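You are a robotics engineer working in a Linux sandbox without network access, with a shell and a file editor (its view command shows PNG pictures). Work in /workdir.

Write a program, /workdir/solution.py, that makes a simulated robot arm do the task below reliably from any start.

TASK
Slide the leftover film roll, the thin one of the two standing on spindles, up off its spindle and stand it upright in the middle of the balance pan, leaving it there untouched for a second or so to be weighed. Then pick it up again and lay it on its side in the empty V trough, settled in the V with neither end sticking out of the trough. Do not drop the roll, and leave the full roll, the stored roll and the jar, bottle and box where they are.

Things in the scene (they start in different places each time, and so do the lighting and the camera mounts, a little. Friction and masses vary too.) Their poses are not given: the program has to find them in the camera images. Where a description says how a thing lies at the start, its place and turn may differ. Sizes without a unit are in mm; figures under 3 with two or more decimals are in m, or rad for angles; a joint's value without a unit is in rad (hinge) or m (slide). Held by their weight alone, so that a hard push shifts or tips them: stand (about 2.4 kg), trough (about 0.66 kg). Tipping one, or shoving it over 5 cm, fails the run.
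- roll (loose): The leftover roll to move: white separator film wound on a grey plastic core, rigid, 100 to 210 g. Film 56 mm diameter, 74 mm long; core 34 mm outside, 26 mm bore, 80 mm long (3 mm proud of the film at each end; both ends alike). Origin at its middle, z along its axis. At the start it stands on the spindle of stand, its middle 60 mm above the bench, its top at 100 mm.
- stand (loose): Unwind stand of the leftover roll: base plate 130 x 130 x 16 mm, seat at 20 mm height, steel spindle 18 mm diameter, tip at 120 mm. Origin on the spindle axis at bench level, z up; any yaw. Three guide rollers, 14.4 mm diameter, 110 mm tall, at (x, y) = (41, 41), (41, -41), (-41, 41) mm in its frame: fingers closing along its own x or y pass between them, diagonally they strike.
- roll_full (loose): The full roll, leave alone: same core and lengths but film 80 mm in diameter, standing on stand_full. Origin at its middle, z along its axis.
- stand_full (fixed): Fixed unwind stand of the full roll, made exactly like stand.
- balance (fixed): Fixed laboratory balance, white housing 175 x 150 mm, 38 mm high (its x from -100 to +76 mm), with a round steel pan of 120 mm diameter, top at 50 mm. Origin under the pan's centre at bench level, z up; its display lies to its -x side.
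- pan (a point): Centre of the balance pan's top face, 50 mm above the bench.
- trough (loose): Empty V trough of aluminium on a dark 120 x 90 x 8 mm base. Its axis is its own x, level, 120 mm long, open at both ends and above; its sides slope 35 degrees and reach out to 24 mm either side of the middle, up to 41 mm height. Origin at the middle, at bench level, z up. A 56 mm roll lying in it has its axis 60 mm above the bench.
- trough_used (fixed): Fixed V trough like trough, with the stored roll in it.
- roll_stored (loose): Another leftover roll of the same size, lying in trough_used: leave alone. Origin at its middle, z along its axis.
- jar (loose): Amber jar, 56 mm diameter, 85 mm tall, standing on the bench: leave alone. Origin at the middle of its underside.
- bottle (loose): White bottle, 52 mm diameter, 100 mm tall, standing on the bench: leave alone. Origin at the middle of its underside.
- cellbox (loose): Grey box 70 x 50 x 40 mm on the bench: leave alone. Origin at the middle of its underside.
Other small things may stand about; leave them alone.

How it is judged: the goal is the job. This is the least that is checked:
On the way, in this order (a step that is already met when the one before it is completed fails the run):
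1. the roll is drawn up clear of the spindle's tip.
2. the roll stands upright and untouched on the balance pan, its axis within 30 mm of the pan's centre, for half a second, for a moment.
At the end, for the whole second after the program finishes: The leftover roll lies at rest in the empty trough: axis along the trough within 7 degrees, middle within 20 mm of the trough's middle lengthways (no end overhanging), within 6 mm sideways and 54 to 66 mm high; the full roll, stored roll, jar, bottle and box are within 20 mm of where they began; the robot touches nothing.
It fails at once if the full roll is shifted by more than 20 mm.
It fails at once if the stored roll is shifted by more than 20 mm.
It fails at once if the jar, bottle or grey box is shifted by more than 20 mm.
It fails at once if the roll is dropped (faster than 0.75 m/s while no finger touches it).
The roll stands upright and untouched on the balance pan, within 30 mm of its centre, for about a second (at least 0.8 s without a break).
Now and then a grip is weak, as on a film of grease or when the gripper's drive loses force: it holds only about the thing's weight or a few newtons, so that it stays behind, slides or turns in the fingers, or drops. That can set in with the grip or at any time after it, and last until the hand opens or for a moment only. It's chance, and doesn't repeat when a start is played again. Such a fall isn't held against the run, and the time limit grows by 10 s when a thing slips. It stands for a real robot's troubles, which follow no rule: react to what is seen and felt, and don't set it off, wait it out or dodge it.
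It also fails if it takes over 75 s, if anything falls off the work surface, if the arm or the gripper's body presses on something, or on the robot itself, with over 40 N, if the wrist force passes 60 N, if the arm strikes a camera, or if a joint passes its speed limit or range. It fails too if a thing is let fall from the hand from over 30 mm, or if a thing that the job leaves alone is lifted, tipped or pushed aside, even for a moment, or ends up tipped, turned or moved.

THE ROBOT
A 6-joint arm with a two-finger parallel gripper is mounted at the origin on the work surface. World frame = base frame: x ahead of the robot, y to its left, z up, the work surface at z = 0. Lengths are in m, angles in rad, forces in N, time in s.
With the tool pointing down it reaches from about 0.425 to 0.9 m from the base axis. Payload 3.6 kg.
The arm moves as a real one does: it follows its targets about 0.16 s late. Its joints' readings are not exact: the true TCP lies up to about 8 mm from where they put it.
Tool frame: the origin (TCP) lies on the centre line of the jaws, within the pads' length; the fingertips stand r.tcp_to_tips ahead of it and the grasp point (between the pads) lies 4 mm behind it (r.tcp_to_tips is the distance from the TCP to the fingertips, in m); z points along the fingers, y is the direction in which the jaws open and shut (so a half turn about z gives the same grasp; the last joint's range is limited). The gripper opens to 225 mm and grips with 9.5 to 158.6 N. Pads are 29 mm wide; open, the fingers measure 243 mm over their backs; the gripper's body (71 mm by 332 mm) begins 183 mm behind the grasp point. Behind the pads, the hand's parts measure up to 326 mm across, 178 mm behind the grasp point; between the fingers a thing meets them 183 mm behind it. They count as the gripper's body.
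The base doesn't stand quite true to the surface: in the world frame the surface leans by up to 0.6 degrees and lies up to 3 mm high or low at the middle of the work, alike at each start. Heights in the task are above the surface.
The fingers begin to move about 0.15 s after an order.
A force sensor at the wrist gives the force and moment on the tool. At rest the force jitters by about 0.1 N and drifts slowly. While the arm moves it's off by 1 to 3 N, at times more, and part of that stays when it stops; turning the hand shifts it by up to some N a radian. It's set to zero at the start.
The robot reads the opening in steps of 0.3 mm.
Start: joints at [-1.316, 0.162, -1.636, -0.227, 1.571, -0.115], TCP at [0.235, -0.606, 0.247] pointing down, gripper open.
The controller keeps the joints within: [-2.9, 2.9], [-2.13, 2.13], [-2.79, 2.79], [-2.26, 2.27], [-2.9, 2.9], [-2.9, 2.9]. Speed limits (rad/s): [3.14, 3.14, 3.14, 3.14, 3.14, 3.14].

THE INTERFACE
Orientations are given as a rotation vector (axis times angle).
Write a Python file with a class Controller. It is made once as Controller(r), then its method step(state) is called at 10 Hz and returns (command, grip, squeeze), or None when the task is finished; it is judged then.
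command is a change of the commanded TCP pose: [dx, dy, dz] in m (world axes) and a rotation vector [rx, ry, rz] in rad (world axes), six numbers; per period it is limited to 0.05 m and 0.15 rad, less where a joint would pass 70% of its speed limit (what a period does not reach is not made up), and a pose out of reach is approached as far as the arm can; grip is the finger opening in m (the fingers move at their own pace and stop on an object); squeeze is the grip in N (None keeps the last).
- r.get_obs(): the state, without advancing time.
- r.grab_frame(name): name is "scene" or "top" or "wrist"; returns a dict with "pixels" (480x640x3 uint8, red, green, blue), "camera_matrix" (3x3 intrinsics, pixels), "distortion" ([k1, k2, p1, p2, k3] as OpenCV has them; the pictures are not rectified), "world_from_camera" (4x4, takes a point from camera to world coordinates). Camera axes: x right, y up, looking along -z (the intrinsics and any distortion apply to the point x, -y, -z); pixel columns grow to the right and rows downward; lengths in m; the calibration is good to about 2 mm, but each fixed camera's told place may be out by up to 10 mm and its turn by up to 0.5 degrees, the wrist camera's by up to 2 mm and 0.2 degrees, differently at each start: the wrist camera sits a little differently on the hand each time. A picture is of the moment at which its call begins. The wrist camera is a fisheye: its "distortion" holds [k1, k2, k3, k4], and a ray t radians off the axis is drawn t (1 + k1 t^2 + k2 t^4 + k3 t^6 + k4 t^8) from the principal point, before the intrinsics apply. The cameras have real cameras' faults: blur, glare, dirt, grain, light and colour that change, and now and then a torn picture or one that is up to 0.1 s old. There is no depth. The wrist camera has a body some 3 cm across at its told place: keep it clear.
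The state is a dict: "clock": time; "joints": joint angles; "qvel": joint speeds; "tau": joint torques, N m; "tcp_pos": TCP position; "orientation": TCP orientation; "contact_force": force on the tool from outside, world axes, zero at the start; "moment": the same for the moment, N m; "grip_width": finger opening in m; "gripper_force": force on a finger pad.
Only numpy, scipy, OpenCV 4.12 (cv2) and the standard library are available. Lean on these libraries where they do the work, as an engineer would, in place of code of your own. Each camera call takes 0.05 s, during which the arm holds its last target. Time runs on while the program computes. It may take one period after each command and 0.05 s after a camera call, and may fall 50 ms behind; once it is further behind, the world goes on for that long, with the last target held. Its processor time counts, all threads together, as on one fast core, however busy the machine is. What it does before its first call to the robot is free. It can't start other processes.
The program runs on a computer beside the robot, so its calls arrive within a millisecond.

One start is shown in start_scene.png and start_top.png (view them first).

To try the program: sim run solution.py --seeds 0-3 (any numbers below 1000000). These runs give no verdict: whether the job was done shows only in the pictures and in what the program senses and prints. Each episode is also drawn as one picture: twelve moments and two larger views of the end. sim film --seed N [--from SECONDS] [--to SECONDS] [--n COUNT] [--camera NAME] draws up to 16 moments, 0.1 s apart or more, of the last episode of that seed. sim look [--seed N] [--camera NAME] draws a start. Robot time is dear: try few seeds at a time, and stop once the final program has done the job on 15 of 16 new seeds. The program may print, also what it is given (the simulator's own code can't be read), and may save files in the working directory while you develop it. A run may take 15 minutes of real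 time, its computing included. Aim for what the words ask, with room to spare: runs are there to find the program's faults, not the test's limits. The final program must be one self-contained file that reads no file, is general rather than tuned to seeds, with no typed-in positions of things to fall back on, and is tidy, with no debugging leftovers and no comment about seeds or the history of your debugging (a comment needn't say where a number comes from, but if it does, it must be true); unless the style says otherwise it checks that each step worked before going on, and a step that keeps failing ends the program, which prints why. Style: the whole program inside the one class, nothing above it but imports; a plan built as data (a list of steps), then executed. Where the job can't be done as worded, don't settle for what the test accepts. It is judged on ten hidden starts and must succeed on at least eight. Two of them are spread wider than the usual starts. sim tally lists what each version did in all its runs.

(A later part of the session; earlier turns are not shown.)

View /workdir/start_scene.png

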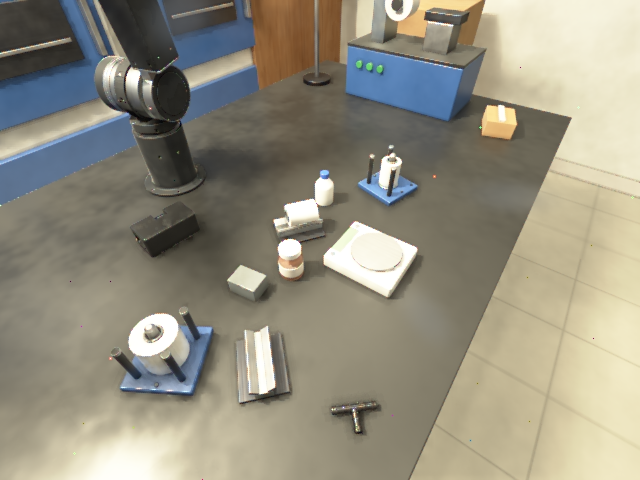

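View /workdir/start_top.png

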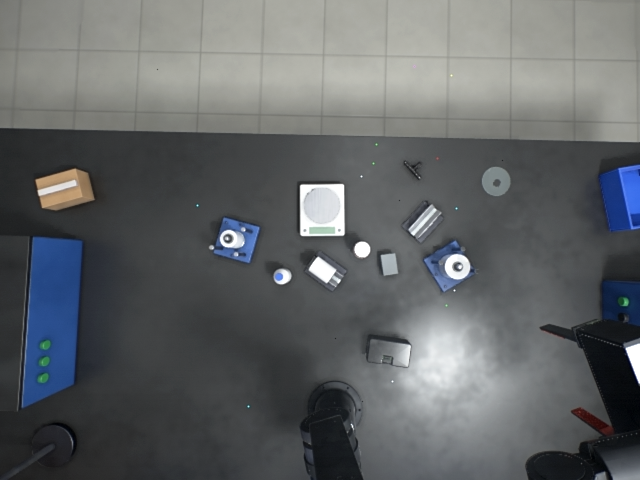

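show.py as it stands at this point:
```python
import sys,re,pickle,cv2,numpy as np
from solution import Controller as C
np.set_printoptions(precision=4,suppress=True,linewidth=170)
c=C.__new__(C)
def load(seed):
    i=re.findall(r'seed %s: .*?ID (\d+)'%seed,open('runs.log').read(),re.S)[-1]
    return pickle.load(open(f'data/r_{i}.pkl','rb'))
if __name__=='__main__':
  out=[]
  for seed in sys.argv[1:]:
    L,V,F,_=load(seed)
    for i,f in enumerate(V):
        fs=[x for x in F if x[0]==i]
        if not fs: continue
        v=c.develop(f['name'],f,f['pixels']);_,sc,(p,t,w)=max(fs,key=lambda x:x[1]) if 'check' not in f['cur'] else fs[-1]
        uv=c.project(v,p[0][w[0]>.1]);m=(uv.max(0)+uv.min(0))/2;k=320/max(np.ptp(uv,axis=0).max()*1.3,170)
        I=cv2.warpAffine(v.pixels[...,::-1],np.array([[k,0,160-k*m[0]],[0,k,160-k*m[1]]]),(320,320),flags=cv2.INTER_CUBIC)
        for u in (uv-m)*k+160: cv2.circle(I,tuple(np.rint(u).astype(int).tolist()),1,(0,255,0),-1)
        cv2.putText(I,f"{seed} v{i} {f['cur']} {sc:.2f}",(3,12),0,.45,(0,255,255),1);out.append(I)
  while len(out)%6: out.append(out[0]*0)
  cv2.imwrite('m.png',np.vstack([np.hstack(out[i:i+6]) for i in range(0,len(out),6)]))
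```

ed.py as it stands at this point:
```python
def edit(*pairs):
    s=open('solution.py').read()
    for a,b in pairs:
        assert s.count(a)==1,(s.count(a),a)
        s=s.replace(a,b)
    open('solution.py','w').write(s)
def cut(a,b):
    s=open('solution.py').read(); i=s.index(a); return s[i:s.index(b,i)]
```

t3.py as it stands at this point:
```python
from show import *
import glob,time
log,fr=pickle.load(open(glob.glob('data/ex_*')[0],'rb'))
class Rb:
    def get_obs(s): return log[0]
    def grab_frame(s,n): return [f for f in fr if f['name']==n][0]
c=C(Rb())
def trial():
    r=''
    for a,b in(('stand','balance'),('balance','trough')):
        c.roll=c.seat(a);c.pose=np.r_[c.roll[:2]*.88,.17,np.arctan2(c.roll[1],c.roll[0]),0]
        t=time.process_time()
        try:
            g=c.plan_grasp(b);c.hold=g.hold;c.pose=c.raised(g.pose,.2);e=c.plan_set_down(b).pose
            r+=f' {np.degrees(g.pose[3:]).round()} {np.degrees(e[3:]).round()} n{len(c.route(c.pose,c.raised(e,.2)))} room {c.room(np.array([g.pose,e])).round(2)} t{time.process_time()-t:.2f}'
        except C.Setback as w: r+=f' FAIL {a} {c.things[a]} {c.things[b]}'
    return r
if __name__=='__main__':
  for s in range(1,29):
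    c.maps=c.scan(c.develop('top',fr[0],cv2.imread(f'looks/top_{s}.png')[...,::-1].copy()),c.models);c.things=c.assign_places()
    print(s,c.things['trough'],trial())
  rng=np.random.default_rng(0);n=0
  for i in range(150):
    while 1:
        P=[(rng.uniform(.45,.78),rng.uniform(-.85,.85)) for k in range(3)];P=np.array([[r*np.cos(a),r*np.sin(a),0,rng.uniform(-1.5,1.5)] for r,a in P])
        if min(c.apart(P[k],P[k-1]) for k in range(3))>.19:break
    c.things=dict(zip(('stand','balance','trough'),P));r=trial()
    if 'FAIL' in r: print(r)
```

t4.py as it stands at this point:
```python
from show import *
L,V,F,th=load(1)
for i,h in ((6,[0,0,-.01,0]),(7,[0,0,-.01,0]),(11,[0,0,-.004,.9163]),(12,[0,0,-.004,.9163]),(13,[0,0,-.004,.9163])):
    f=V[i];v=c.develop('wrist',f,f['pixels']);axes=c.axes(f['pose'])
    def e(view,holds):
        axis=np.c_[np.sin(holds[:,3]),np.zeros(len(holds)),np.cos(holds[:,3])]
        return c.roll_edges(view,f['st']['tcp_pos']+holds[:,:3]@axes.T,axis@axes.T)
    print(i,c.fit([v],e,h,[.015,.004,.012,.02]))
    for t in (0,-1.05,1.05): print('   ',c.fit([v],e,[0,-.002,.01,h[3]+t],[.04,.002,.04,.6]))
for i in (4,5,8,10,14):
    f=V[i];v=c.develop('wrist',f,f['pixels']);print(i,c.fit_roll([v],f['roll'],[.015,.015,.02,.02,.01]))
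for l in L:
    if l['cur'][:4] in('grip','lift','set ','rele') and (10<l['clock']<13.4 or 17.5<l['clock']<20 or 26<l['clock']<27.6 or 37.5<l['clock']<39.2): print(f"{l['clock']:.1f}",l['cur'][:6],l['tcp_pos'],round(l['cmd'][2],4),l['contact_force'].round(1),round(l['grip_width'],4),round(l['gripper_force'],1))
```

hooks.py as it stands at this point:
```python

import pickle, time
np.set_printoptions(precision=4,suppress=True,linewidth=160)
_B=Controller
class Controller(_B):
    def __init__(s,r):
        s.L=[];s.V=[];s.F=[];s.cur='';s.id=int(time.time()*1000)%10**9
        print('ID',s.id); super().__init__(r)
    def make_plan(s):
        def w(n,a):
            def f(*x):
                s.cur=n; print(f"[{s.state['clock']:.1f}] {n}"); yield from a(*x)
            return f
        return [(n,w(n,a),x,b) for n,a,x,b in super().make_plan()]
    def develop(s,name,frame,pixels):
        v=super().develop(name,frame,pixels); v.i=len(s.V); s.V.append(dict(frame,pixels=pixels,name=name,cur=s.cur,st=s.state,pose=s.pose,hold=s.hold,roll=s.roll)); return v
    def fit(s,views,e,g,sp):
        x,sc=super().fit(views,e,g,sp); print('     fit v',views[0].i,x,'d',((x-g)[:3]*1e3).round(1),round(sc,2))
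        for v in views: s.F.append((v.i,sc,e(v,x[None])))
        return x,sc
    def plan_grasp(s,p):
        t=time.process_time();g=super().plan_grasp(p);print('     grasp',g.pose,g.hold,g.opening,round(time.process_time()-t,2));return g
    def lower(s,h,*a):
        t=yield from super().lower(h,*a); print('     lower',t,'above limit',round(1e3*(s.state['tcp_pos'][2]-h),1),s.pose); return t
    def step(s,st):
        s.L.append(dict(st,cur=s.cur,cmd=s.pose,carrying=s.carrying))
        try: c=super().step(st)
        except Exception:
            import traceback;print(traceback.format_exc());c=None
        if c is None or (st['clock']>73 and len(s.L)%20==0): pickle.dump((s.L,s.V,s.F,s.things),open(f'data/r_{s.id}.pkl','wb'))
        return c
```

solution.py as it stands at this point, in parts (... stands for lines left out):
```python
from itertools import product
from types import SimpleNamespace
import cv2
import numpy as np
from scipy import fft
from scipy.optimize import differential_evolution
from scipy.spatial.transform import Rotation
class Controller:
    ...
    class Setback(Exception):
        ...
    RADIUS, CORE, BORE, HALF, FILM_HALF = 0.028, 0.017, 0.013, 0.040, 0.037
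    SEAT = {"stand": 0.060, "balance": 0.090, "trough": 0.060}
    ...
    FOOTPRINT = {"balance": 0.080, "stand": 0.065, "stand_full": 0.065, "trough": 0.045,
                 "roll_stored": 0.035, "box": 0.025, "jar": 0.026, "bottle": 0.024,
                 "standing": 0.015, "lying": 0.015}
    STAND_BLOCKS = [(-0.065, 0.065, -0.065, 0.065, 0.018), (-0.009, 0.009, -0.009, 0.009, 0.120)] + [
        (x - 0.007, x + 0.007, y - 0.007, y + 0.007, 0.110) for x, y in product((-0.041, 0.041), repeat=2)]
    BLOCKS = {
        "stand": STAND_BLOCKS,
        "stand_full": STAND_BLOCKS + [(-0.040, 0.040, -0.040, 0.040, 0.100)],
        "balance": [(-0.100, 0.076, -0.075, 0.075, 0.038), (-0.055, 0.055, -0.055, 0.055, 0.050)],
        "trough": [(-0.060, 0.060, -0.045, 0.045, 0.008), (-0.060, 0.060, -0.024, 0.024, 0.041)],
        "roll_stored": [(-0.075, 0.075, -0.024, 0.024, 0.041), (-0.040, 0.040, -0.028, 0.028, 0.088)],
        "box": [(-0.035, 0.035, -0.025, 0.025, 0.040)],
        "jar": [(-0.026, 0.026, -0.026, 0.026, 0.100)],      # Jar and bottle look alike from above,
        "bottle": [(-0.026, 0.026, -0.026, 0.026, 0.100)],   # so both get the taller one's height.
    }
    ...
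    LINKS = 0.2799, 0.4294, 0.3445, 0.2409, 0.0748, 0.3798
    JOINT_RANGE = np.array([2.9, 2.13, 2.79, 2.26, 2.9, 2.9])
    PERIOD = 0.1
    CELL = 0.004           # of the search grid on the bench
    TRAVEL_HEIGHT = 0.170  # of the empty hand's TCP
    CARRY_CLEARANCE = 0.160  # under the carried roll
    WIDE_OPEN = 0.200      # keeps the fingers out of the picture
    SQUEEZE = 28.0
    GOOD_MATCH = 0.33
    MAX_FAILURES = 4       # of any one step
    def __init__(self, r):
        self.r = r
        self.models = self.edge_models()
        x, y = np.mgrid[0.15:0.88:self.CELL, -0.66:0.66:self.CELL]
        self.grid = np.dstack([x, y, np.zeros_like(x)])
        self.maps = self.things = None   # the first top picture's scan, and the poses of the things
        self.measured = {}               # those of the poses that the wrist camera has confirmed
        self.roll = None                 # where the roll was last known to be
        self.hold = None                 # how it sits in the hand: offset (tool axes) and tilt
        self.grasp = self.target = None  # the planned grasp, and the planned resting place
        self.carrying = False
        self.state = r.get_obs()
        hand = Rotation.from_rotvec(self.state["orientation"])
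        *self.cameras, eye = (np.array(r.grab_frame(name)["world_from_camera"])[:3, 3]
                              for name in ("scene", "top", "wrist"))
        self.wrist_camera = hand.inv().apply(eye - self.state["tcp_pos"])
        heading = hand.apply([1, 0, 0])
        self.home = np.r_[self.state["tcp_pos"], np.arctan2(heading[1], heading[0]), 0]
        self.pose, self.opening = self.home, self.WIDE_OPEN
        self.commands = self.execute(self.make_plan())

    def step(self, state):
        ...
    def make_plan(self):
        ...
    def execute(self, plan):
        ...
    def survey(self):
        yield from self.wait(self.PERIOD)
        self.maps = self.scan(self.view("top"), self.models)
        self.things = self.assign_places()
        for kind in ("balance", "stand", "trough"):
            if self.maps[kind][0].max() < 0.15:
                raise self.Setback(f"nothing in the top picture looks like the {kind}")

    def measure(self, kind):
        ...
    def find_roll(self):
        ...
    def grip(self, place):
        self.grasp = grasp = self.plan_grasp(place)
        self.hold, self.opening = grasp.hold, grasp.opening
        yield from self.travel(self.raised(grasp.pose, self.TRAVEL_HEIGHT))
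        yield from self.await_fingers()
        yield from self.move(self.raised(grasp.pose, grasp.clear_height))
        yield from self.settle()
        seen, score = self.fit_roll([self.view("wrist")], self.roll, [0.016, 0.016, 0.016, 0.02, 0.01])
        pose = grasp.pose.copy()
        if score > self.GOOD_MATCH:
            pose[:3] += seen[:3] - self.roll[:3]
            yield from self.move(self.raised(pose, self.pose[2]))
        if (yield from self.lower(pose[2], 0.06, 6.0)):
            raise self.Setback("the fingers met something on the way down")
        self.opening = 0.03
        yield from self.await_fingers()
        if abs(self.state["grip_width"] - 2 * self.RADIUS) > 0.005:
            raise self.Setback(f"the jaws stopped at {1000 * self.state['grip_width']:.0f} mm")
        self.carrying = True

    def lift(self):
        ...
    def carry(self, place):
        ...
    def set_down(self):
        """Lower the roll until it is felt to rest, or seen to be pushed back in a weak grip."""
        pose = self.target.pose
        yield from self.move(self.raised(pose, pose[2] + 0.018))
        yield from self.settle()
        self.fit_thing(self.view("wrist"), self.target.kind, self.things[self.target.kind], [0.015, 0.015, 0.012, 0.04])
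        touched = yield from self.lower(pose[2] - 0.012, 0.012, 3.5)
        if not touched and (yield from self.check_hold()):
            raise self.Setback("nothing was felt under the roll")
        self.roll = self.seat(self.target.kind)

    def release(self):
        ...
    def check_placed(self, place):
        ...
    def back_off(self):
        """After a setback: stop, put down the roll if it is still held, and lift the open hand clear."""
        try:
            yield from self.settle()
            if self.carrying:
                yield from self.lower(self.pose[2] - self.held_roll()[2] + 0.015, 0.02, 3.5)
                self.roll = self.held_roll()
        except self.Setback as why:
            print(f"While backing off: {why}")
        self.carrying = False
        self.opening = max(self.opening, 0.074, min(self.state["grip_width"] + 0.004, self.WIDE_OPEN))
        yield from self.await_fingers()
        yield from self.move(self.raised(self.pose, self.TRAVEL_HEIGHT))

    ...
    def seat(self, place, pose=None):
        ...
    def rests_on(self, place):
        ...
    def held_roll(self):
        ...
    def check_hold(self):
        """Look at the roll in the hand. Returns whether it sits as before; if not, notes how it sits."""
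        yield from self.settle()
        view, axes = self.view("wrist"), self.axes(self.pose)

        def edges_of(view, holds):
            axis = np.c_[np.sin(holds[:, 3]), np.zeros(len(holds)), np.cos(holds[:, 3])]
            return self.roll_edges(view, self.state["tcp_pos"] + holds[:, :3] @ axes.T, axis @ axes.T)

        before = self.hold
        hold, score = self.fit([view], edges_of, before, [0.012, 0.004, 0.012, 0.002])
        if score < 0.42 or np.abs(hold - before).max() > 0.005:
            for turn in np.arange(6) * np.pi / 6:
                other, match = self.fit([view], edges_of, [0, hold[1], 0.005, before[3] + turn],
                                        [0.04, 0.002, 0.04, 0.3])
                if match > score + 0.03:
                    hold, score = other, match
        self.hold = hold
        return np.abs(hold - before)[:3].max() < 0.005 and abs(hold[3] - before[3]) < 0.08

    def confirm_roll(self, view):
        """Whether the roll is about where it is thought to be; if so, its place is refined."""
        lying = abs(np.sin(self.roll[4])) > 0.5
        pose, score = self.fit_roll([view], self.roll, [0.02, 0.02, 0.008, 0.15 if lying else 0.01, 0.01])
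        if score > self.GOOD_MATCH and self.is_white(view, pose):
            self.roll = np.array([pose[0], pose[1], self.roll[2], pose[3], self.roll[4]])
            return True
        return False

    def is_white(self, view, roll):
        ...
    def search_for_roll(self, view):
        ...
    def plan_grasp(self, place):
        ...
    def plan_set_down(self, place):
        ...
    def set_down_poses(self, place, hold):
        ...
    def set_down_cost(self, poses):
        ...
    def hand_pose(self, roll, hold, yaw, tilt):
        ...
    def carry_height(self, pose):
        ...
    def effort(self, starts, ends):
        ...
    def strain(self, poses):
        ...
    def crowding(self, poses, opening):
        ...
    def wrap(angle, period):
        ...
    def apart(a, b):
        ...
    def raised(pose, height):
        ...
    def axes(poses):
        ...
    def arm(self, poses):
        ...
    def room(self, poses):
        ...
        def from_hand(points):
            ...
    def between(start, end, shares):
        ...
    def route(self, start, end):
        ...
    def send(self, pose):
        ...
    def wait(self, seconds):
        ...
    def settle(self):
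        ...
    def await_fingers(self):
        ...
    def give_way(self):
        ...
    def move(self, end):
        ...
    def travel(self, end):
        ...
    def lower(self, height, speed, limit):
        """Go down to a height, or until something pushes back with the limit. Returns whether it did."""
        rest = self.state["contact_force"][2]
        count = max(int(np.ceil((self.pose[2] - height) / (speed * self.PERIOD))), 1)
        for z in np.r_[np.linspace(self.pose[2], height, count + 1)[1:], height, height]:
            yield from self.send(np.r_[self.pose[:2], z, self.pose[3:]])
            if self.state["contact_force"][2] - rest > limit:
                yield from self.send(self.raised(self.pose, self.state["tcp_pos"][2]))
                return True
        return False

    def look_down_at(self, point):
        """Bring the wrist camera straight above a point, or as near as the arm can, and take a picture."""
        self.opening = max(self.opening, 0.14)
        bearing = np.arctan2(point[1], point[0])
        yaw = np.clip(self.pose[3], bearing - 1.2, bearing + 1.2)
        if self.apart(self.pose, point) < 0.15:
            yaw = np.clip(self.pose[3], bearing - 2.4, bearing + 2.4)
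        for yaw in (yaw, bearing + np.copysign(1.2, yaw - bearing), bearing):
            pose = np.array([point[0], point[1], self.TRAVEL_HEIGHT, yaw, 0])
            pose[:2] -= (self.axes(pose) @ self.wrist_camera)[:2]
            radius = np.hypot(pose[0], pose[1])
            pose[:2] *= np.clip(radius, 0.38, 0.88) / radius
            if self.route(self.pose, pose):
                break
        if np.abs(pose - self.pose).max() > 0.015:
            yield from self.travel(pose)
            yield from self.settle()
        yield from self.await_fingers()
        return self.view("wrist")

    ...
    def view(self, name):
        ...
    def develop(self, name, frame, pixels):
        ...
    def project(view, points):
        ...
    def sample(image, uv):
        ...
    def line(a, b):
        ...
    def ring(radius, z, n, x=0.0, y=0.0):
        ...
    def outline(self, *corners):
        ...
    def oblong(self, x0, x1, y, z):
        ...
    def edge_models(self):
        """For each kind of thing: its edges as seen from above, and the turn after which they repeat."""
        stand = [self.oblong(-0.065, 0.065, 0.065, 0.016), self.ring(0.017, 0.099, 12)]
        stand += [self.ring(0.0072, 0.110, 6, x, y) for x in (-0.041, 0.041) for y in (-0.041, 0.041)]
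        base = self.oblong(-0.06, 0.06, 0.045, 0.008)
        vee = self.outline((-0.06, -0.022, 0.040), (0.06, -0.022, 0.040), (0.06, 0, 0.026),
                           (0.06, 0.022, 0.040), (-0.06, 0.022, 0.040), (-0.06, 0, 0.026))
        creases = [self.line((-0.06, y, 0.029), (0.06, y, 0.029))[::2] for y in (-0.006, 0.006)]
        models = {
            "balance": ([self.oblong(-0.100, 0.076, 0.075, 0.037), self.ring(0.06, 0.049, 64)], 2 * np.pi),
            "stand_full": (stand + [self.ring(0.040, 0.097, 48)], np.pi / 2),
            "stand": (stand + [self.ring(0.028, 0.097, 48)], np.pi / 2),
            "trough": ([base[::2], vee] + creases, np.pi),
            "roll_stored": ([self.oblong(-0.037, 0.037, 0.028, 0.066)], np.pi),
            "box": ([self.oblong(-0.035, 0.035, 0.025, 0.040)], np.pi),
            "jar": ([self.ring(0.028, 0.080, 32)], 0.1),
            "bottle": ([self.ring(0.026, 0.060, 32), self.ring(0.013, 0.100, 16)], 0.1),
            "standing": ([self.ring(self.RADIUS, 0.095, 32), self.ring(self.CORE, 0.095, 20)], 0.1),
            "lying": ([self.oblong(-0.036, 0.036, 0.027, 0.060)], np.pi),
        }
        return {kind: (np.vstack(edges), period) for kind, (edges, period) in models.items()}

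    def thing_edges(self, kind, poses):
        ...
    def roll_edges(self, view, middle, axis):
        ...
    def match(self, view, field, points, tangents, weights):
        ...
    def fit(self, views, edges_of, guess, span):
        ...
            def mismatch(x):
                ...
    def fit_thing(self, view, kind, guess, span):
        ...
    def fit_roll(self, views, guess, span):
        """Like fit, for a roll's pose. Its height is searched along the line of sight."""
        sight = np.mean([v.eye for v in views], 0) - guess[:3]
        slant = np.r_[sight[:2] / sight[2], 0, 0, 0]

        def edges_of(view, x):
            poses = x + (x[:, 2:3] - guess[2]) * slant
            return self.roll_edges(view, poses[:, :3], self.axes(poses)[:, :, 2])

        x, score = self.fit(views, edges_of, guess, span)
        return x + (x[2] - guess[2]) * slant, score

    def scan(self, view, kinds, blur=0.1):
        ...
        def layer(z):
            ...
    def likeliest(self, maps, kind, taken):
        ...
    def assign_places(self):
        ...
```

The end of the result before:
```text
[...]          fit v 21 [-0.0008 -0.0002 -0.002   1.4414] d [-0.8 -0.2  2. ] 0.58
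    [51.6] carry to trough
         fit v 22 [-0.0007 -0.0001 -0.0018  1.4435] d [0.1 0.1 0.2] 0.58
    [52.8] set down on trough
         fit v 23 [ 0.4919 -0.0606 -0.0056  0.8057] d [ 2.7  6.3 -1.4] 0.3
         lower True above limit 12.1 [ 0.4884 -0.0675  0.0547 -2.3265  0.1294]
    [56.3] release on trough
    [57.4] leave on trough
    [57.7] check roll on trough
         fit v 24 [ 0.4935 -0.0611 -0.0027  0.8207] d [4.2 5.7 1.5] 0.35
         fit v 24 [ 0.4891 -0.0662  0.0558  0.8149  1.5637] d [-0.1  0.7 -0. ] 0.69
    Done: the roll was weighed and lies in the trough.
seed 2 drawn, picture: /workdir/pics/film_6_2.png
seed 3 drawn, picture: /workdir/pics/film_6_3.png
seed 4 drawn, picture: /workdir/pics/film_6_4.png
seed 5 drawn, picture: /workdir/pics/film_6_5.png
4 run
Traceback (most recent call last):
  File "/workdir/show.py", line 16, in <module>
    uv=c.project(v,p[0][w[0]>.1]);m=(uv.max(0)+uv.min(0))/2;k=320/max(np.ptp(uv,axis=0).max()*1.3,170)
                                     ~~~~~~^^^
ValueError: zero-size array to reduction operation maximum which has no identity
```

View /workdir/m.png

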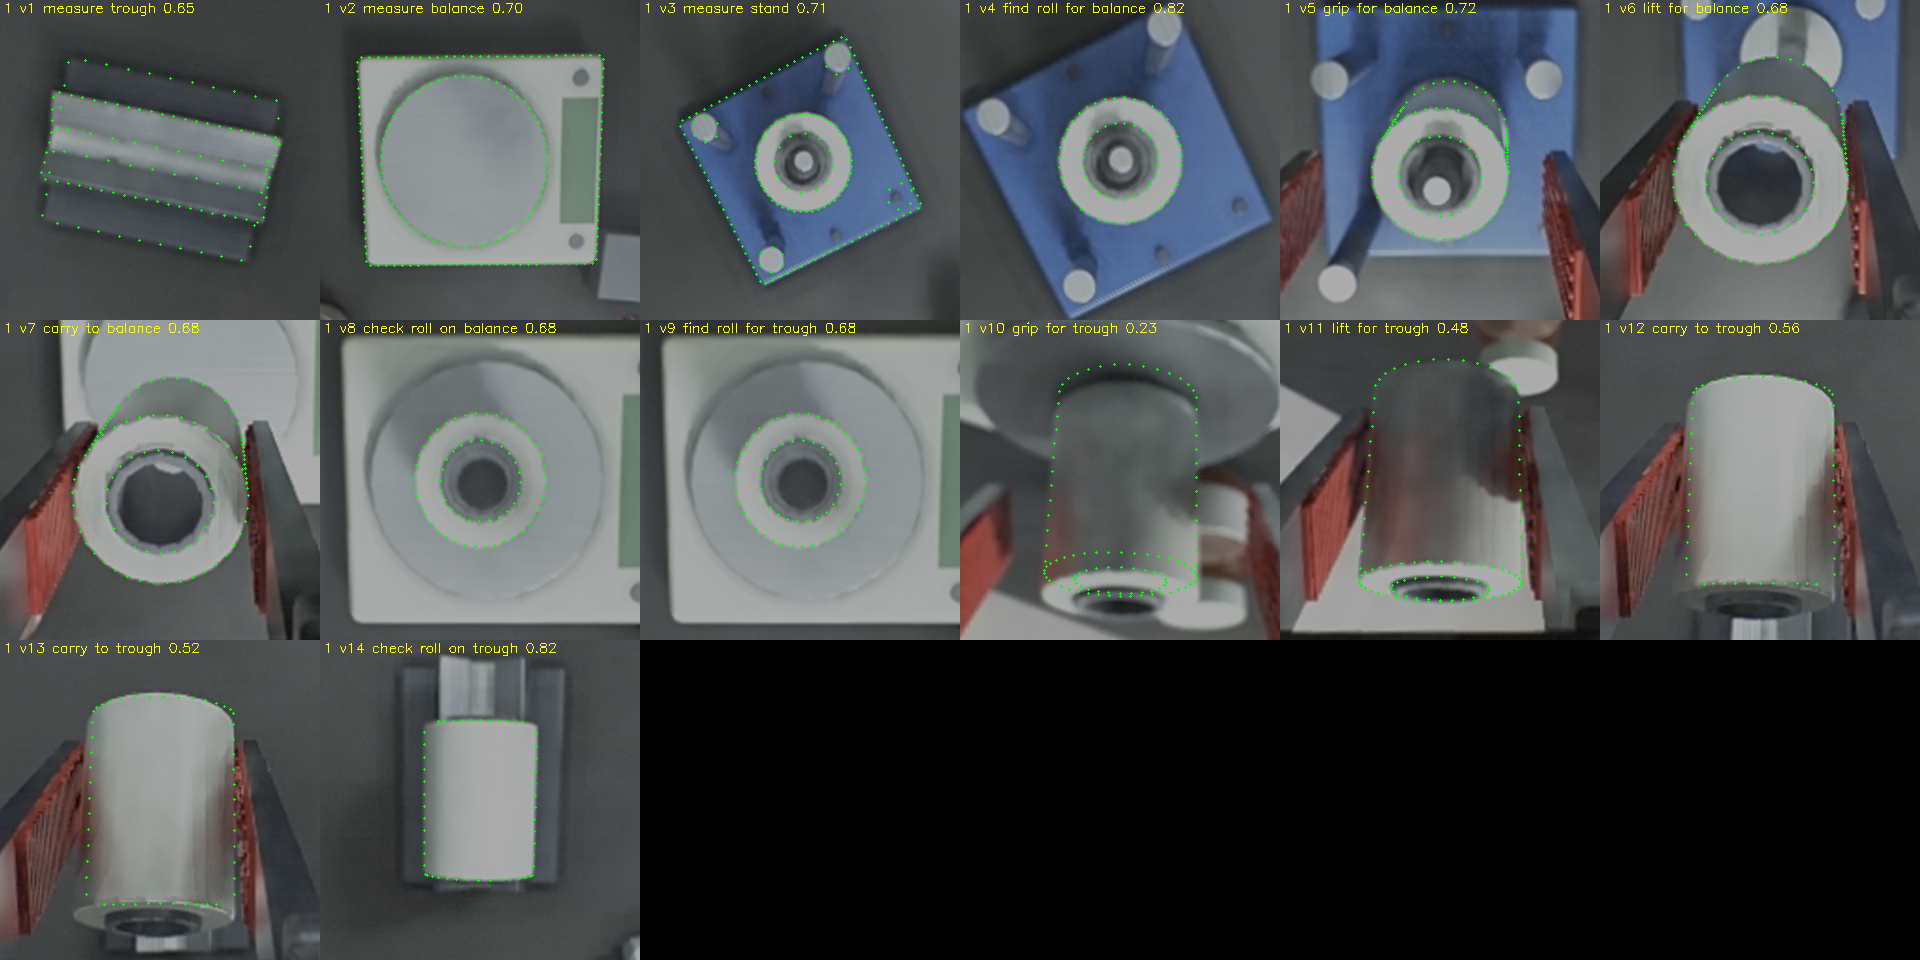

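```bash
cd /workdir; sed -i 's/w\[0\]>.1\]/w[0]>.001]/' show.py; sed -i 's/int(time.time()\*1000)%10\*\*9/time.time_ns()%10**15/' hooks.py; python3 show.py 2 5; python3 - <<'E'
from show import *
for s in (3,5):
  L,V,F,th=load(s);print(th['trough'])
  for i,l in enumerate(L):
    if max(np.linalg.norm(k['contact_force']) for k in L[max(i-2,0):i+3])>9 or (s==5 and l['carrying'] and 29<l['clock']<41 and i%6==0): print(f"{l['clock']:.1f}",l['cur'],l['tcp_pos'],round(l['cmd'][2],4),l['contact_force'].round(1),round(l['grip_width'],4),round(l['gripper_force'],1))
E
```

View /workdir/m.png

```text
[ 0.556   0.2432 -0.0079  0.0315]
22.8 set down on balance [ 0.6424 -0.1239  0.0799] 0.0776 [-0.3  0.3 -1. ] 0.0563 28.0
22.9 set down on balance [ 0.6424 -0.1239  0.0787] 0.0764 [-0.3  0.2 -1.2] 0.0563 28.0
22.9 set down on balance [ 0.6432 -0.1241  0.0783] 0.0752 [-2.5  0.8 10. ] 0.0563 28.0
23.1 set down on balance [ 0.6438 -0.1243  0.0782] 0.0783 [-2.7  1.1 11.9] 0.0563 28.0
23.1 release on balance [ 0.6438 -0.1243  0.0782] 0.0783 [-2.5  0.8 12.3] 0.0563 28.0
23.2 release on balance [ 0.6437 -0.1243  0.0781] 0.0783 [ 0.2 -0.  -1.1] 0.0592 0.0
23.4 release on balance [ 0.6434 -0.1243  0.0779] 0.0783 [ 0.4  0.1 -0.1] 0.0709 0.0
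39.2 set down on trough [0.5548 0.2412 0.0554] 0.0531 [ 0.6  0.  -1.5] 0.0561 27.9
39.3 set down on trough [0.5548 0.2412 0.0542] 0.0519 [0.8 1.1 1.1] 0.0561 27.9
39.4 set down on trough [0.5551 0.2414 0.0536] 0.0507 [-0.7  3.5 13.6] 0.0561 27.9
39.5 set down on trough [0.5551 0.2415 0.0534] 0.0536 [-3.   2.4 25.9] 0.0561 27.9
39.6 release on trough [0.5551 0.2415 0.0534] 0.0536 [-2.2  1.4 25.2] 0.0561 27.9
39.7 release on trough [0.5551 0.2414 0.0532] 0.0536 [ 2.8 -0.5 -0.7] 0.0592 0.0
39.8 release on trough [0.5551 0.2412 0.0532] 0.0536 [-0.4 -1.  -2.2] 0.0706 0.0
[ 0.4935 -0.0611 -0.0027  0.8207]
20.8 set down on balance [ 0.3952 -0.2255  0.0765] 0.0742 [-1.   1.1  4.9] 0.0561 28.0
20.9 set down on balance [ 0.3961 -0.2261  0.0765] 0.0765 [-0.6  0.3  8.7] 0.0561 28.0
21.0 release on balance [ 0.3961 -0.2262  0.0765] 0.0765 [-0.7  1.5  8.9] 0.0561 28.0
21.1 release on balance [ 0.3961 -0.2262  0.0764] 0.0765 [ 1.4 -0.5  0.5] 0.0589 0.0
21.2 release on balance [ 0.3958 -0.226   0.0762] 0.0765 [ 1.3 -0.4  0.4] 0.0706 0.0
29.5 lift for trough [ 0.4029 -0.2222  0.1058] 0.1249 [ 0.7 -1.  -2.4] 0.0561 28.0
30.1 lift for trough [ 0.403  -0.2229  0.177 ] 0.1969 [-0.1 -0.6 -1.6] 0.0561 28.0
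31.0 carry to trough [ 0.4035 -0.2245  0.1981] 0.199 [ 0.  -0.8 -1.8] 0.0561 28.0
31.6 carry to trough [ 0.4208 -0.2063  0.202 ] 0.1985 [-1.7 -2.4 -2.2] 0.0561 28.0
32.2 carry to trough [ 0.4642 -0.1342  0.2006] 0.1976 [ 0.7  0.1 -0.7] 0.0561 28.0
32.8 carry to trough [ 0.4927 -0.0685  0.1999] 0.197 [ 2.5  1.6 -2.9] 0.0561 28.0
33.4 carry to trough [ 0.4952 -0.0622  0.198 ] 0.197 [ 0.7 -0.2 -1.7] 0.0561 28.0
35.0 carry to trough [ 0.4974 -0.0609  0.213 ] 0.2126 [ 0.9  0.4 -1.6] 0.0561 28.0
36.6 carry to trough [ 0.499  -0.0598  0.219 ] 0.2186 [ 0.8  0.3 -1.2] 0.0561 28.0
37.4 set down on trough [ 0.5012 -0.0591  0.1912] 0.1567 [ 0.5 -0.7 -0.2] 0.0561 28.0
38.0 set down on trough [ 0.5001 -0.0592  0.0973] 0.0948 [ 0.5  0.2 -2.2] 0.0561 28.0
38.8 set down on trough [ 0.4993 -0.0592  0.0923] 0.09 [ 0.4 -0.1 -1.8] 0.0561 28.0
39.4 set down on trough [ 0.4993 -0.0592  0.0851] 0.0828 [ 0.5  0.2 -1.8] 0.0561 28.0
40.0 set down on trough [ 0.4993 -0.0592  0.0779] 0.0756 [ 0.8  0.2 -1.6] 0.0561 28.0
40.6 set down on trough [ 0.4993 -0.0592  0.0707] 0.0684 [ 0.6  0.2 -1.6] 0.0561 28.0
```

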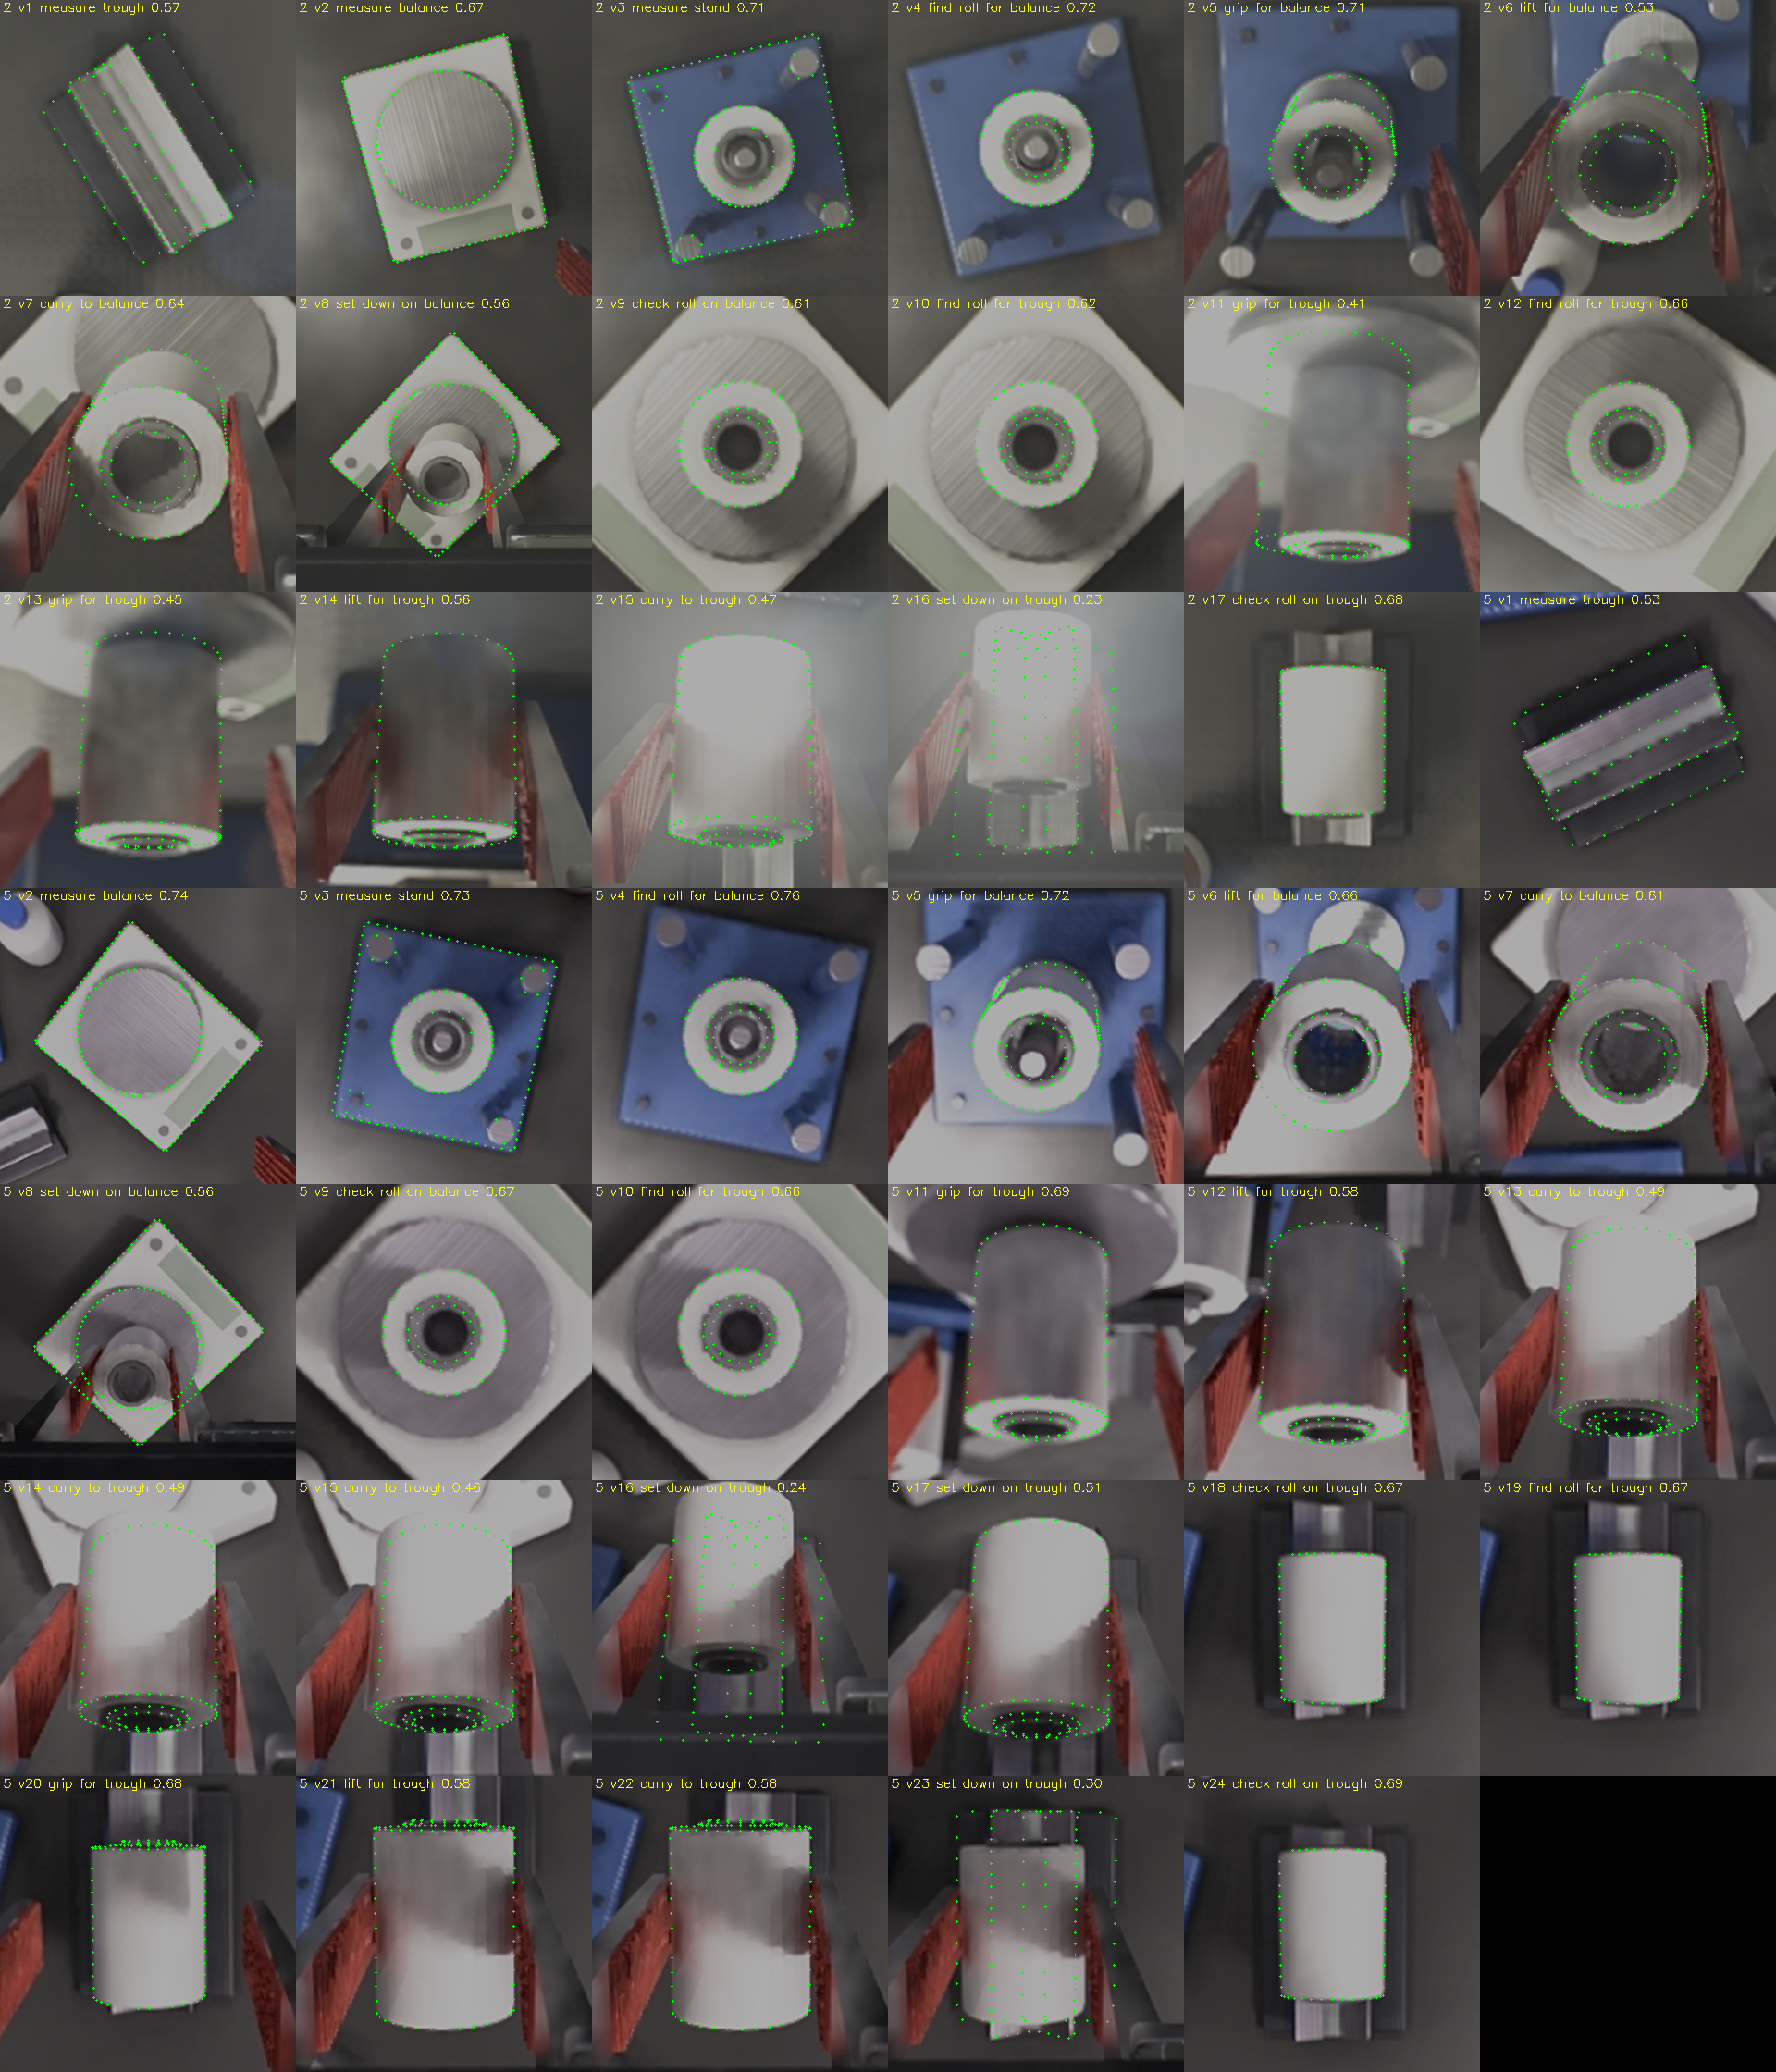

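```bash
cd /workdir; python3 - <<'E'
from ed import *
edit(
('self.roll, [0.016, 0.016, 0.016, 0.02, 0.01])','self.roll, [0.014, 0.014, 0.001, 0.02, 0.01])'),
(cut('        """Like fit, for a roll','    def scan'),'''        """Like fit, for a roll's pose. The first two spans lie across the line of sight, the third along it."""
        sight = np.mean([v.eye for v in views], 0) - guess[:3]
        facing = np.eye(5)
        facing[:3, :3] = Rotation.align_vectors([0, 0, 1], sight)[0].as_matrix()

        def edges_of(view, changes):
            poses = guess + changes @ facing
            return self.roll_edges(view, poses[:, :3], self.axes(poses)[:, :, 2])

        change, score = self.fit(views, edges_of, np.zeros(5), span)
        return guess + change @ facing, score

'''),
(cut("        before = self.hold","    def confirm_roll"),'''        same, score = self.fit([view], edges_of, self.hold, [0.003, 0.004, 0.003, 0.02])
        if score > 0.45:
            return True
        guesses = [(same, [0.012, 0.002, 0.02, 0.1])]
        guesses += [([0, same[1], 0.01, same[3] + turn], [0.04, 0.002, 0.04, 0.3])
                    for turn in np.arange(6) * np.pi / 6]
        hold, match = max((self.fit([view], edges_of, *guess) for guess in guesses), key=lambda f: f[1])
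        if match < max(score + 0.12, self.GOOD_MATCH):
            return True
        self.hold, self.shifted = hold * [1, 0, 1, 1], True
        return False

'''),
("        self.carrying = False\n        self.state =","        self.carrying = self.shifted = False\n        self.state ="),
("self.hold, self.opening = grasp.hold, grasp.opening","self.hold, self.opening, self.shifted = grasp.hold, grasp.opening, False"),
("self.grasp = grasp = ","grasp = "),
("self.grasp = self.target = None  # the planned grasp, and the planned resting place","self.target = None               # the place it is being taken to, and the hand's pose there"),
(cut("        yield from self.move(self.raised(pose, pose[2] + 0.018))","        if not touched"),'''        doubt = 0.030 if self.shifted else 0.015
        yield from self.move(self.raised(pose, pose[2] + doubt))
        yield from self.settle()
        touched = yield from self.lower(pose[2] - doubt - 0.005, 0.011, 2.0)
'''),
(cut('''        rest = self.state["contact_force"][2]
        count = max''',"    def look_down_at"),'''        rest, lag = self.state["contact_force"][2], 3
        while lag:
            yield from self.send(self.raised(self.pose - [0, 0, speed * self.PERIOD, 0, 0], height))
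            lag -= self.pose[2] <= height
            if self.state["contact_force"][2] - rest > limit:
                yield from self.send(self.raised(self.pose, self.state["tcp_pos"][2] - 0.0002))
                yield from self.wait(0.2)
                if self.state["contact_force"][2] - rest > limit / 2:
                    return True
        return False

'''),
('''            "roll_stored": ([''','''            "trough_loaded": ([base, vee[abs(vee[:, 0]) > 0.05]], np.pi),
            "roll_stored": (['''),
('self.scan(self.view("top"), self.models)','self.scan(self.view("top"), self.FOOTPRINT)'),
)
E
cat > t5.py <<'E'
from t3 import *
for s in (1,2,4,5):
  L,V,F,th=load(s);T=None
  for i,f in enumerate(V):
    if f['name']!='wrist': continue
    v=c.develop('wrist',f,f['pixels'])
    if f['cur']=='measure trough': T=c.fit_thing(v,'trough',th['trough'],[.03,.03,.02,.2])[0]
    if f['cur']=='check roll on trough':
        p,sc=c.fit_thing(v,'trough_loaded',T,[.015,.015,.002,.1]);print(s,i,'loaded',(p-T)*1e3,sc)
    if f['cur']=='grip for trough':
        p,sc=c.fit_roll([v],f['roll'],[.014,.014,.001,.02,.01]);print(s,i,'pre',(p-f['roll'])*1e3,sc)
    if s==5 and i in(12,13,14,15,17):
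        axes=c.axes(f['pose'])
        def e(view,holds):
            axis=np.c_[np.sin(holds[:,3]),np.zeros(len(holds)),np.cos(holds[:,3])]
            return c.roll_edges(view,f['st']['tcp_pos']+holds[:,:3]@axes.T,axis@axes.T)
        print(s,i,c.fit([v],e,[0,0,-.004,.9163],[.003,.004,.003,.02]))
E
python3 t5.py
```

```text
1 10 pre [ 5.8892  1.1529 11.9968 20.0194 11.4438] 0.628541363462059
1 14 loaded [ -1.4012  -2.0482   1.5006 -17.0247] 0.5372819192905692
2 11 pre [  3.6831   4.3128   6.9472  -5.3084 -12.2893] 0.4629038783892384
2 13 pre [  2.5332   3.9491   6.5509  -6.9461 -12.3818] 0.5238907260925088
2 17 loaded [-0.8461  0.0583  1.5953 -1.8453] 0.39839460203384464
4 11 pre [-0.5126 -4.2495  1.8883 -9.6551 -6.6278] 0.7050244667095354
4 15 loaded [-0.5848  0.3682  1.4998 -1.9543] 0.41846906379911125
5 11 pre [  5.1942  -0.4673   5.6391 -17.5358  -1.6122] 0.6926256873592427
5 12 (array([ 0.0006, -0.0004, -0.0021,  0.8917]), np.float64(0.6136203913640713))
5 13 (array([ 0.0001, -0.0005, -0.0018,  0.9142]), np.float64(0.5052685695437259))
5 14 (array([ 0.0002, -0.0005, -0.0018,  0.9086]), np.float64(0.47708738685830954))
5 15 (array([ 0.0002, -0.0004, -0.0017,  0.91  ]), np.float64(0.48166272912062935))
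5 17 (array([ 0.0008, -0.0005, -0.002 ,  0.915 ]), np.float64(0.5679790629432575))
5 18 loaded [-2.7233 -5.648  -2.3747 -3.4561] 0.3482118741946018
5 20 pre [-0.0179 -0.476  -0.8124  2.046  -6.9466] 0.681868220282857
5 24 loaded [ 0.6366 -0.9388  2.4727 15.4505] 0.3275050479988227
```

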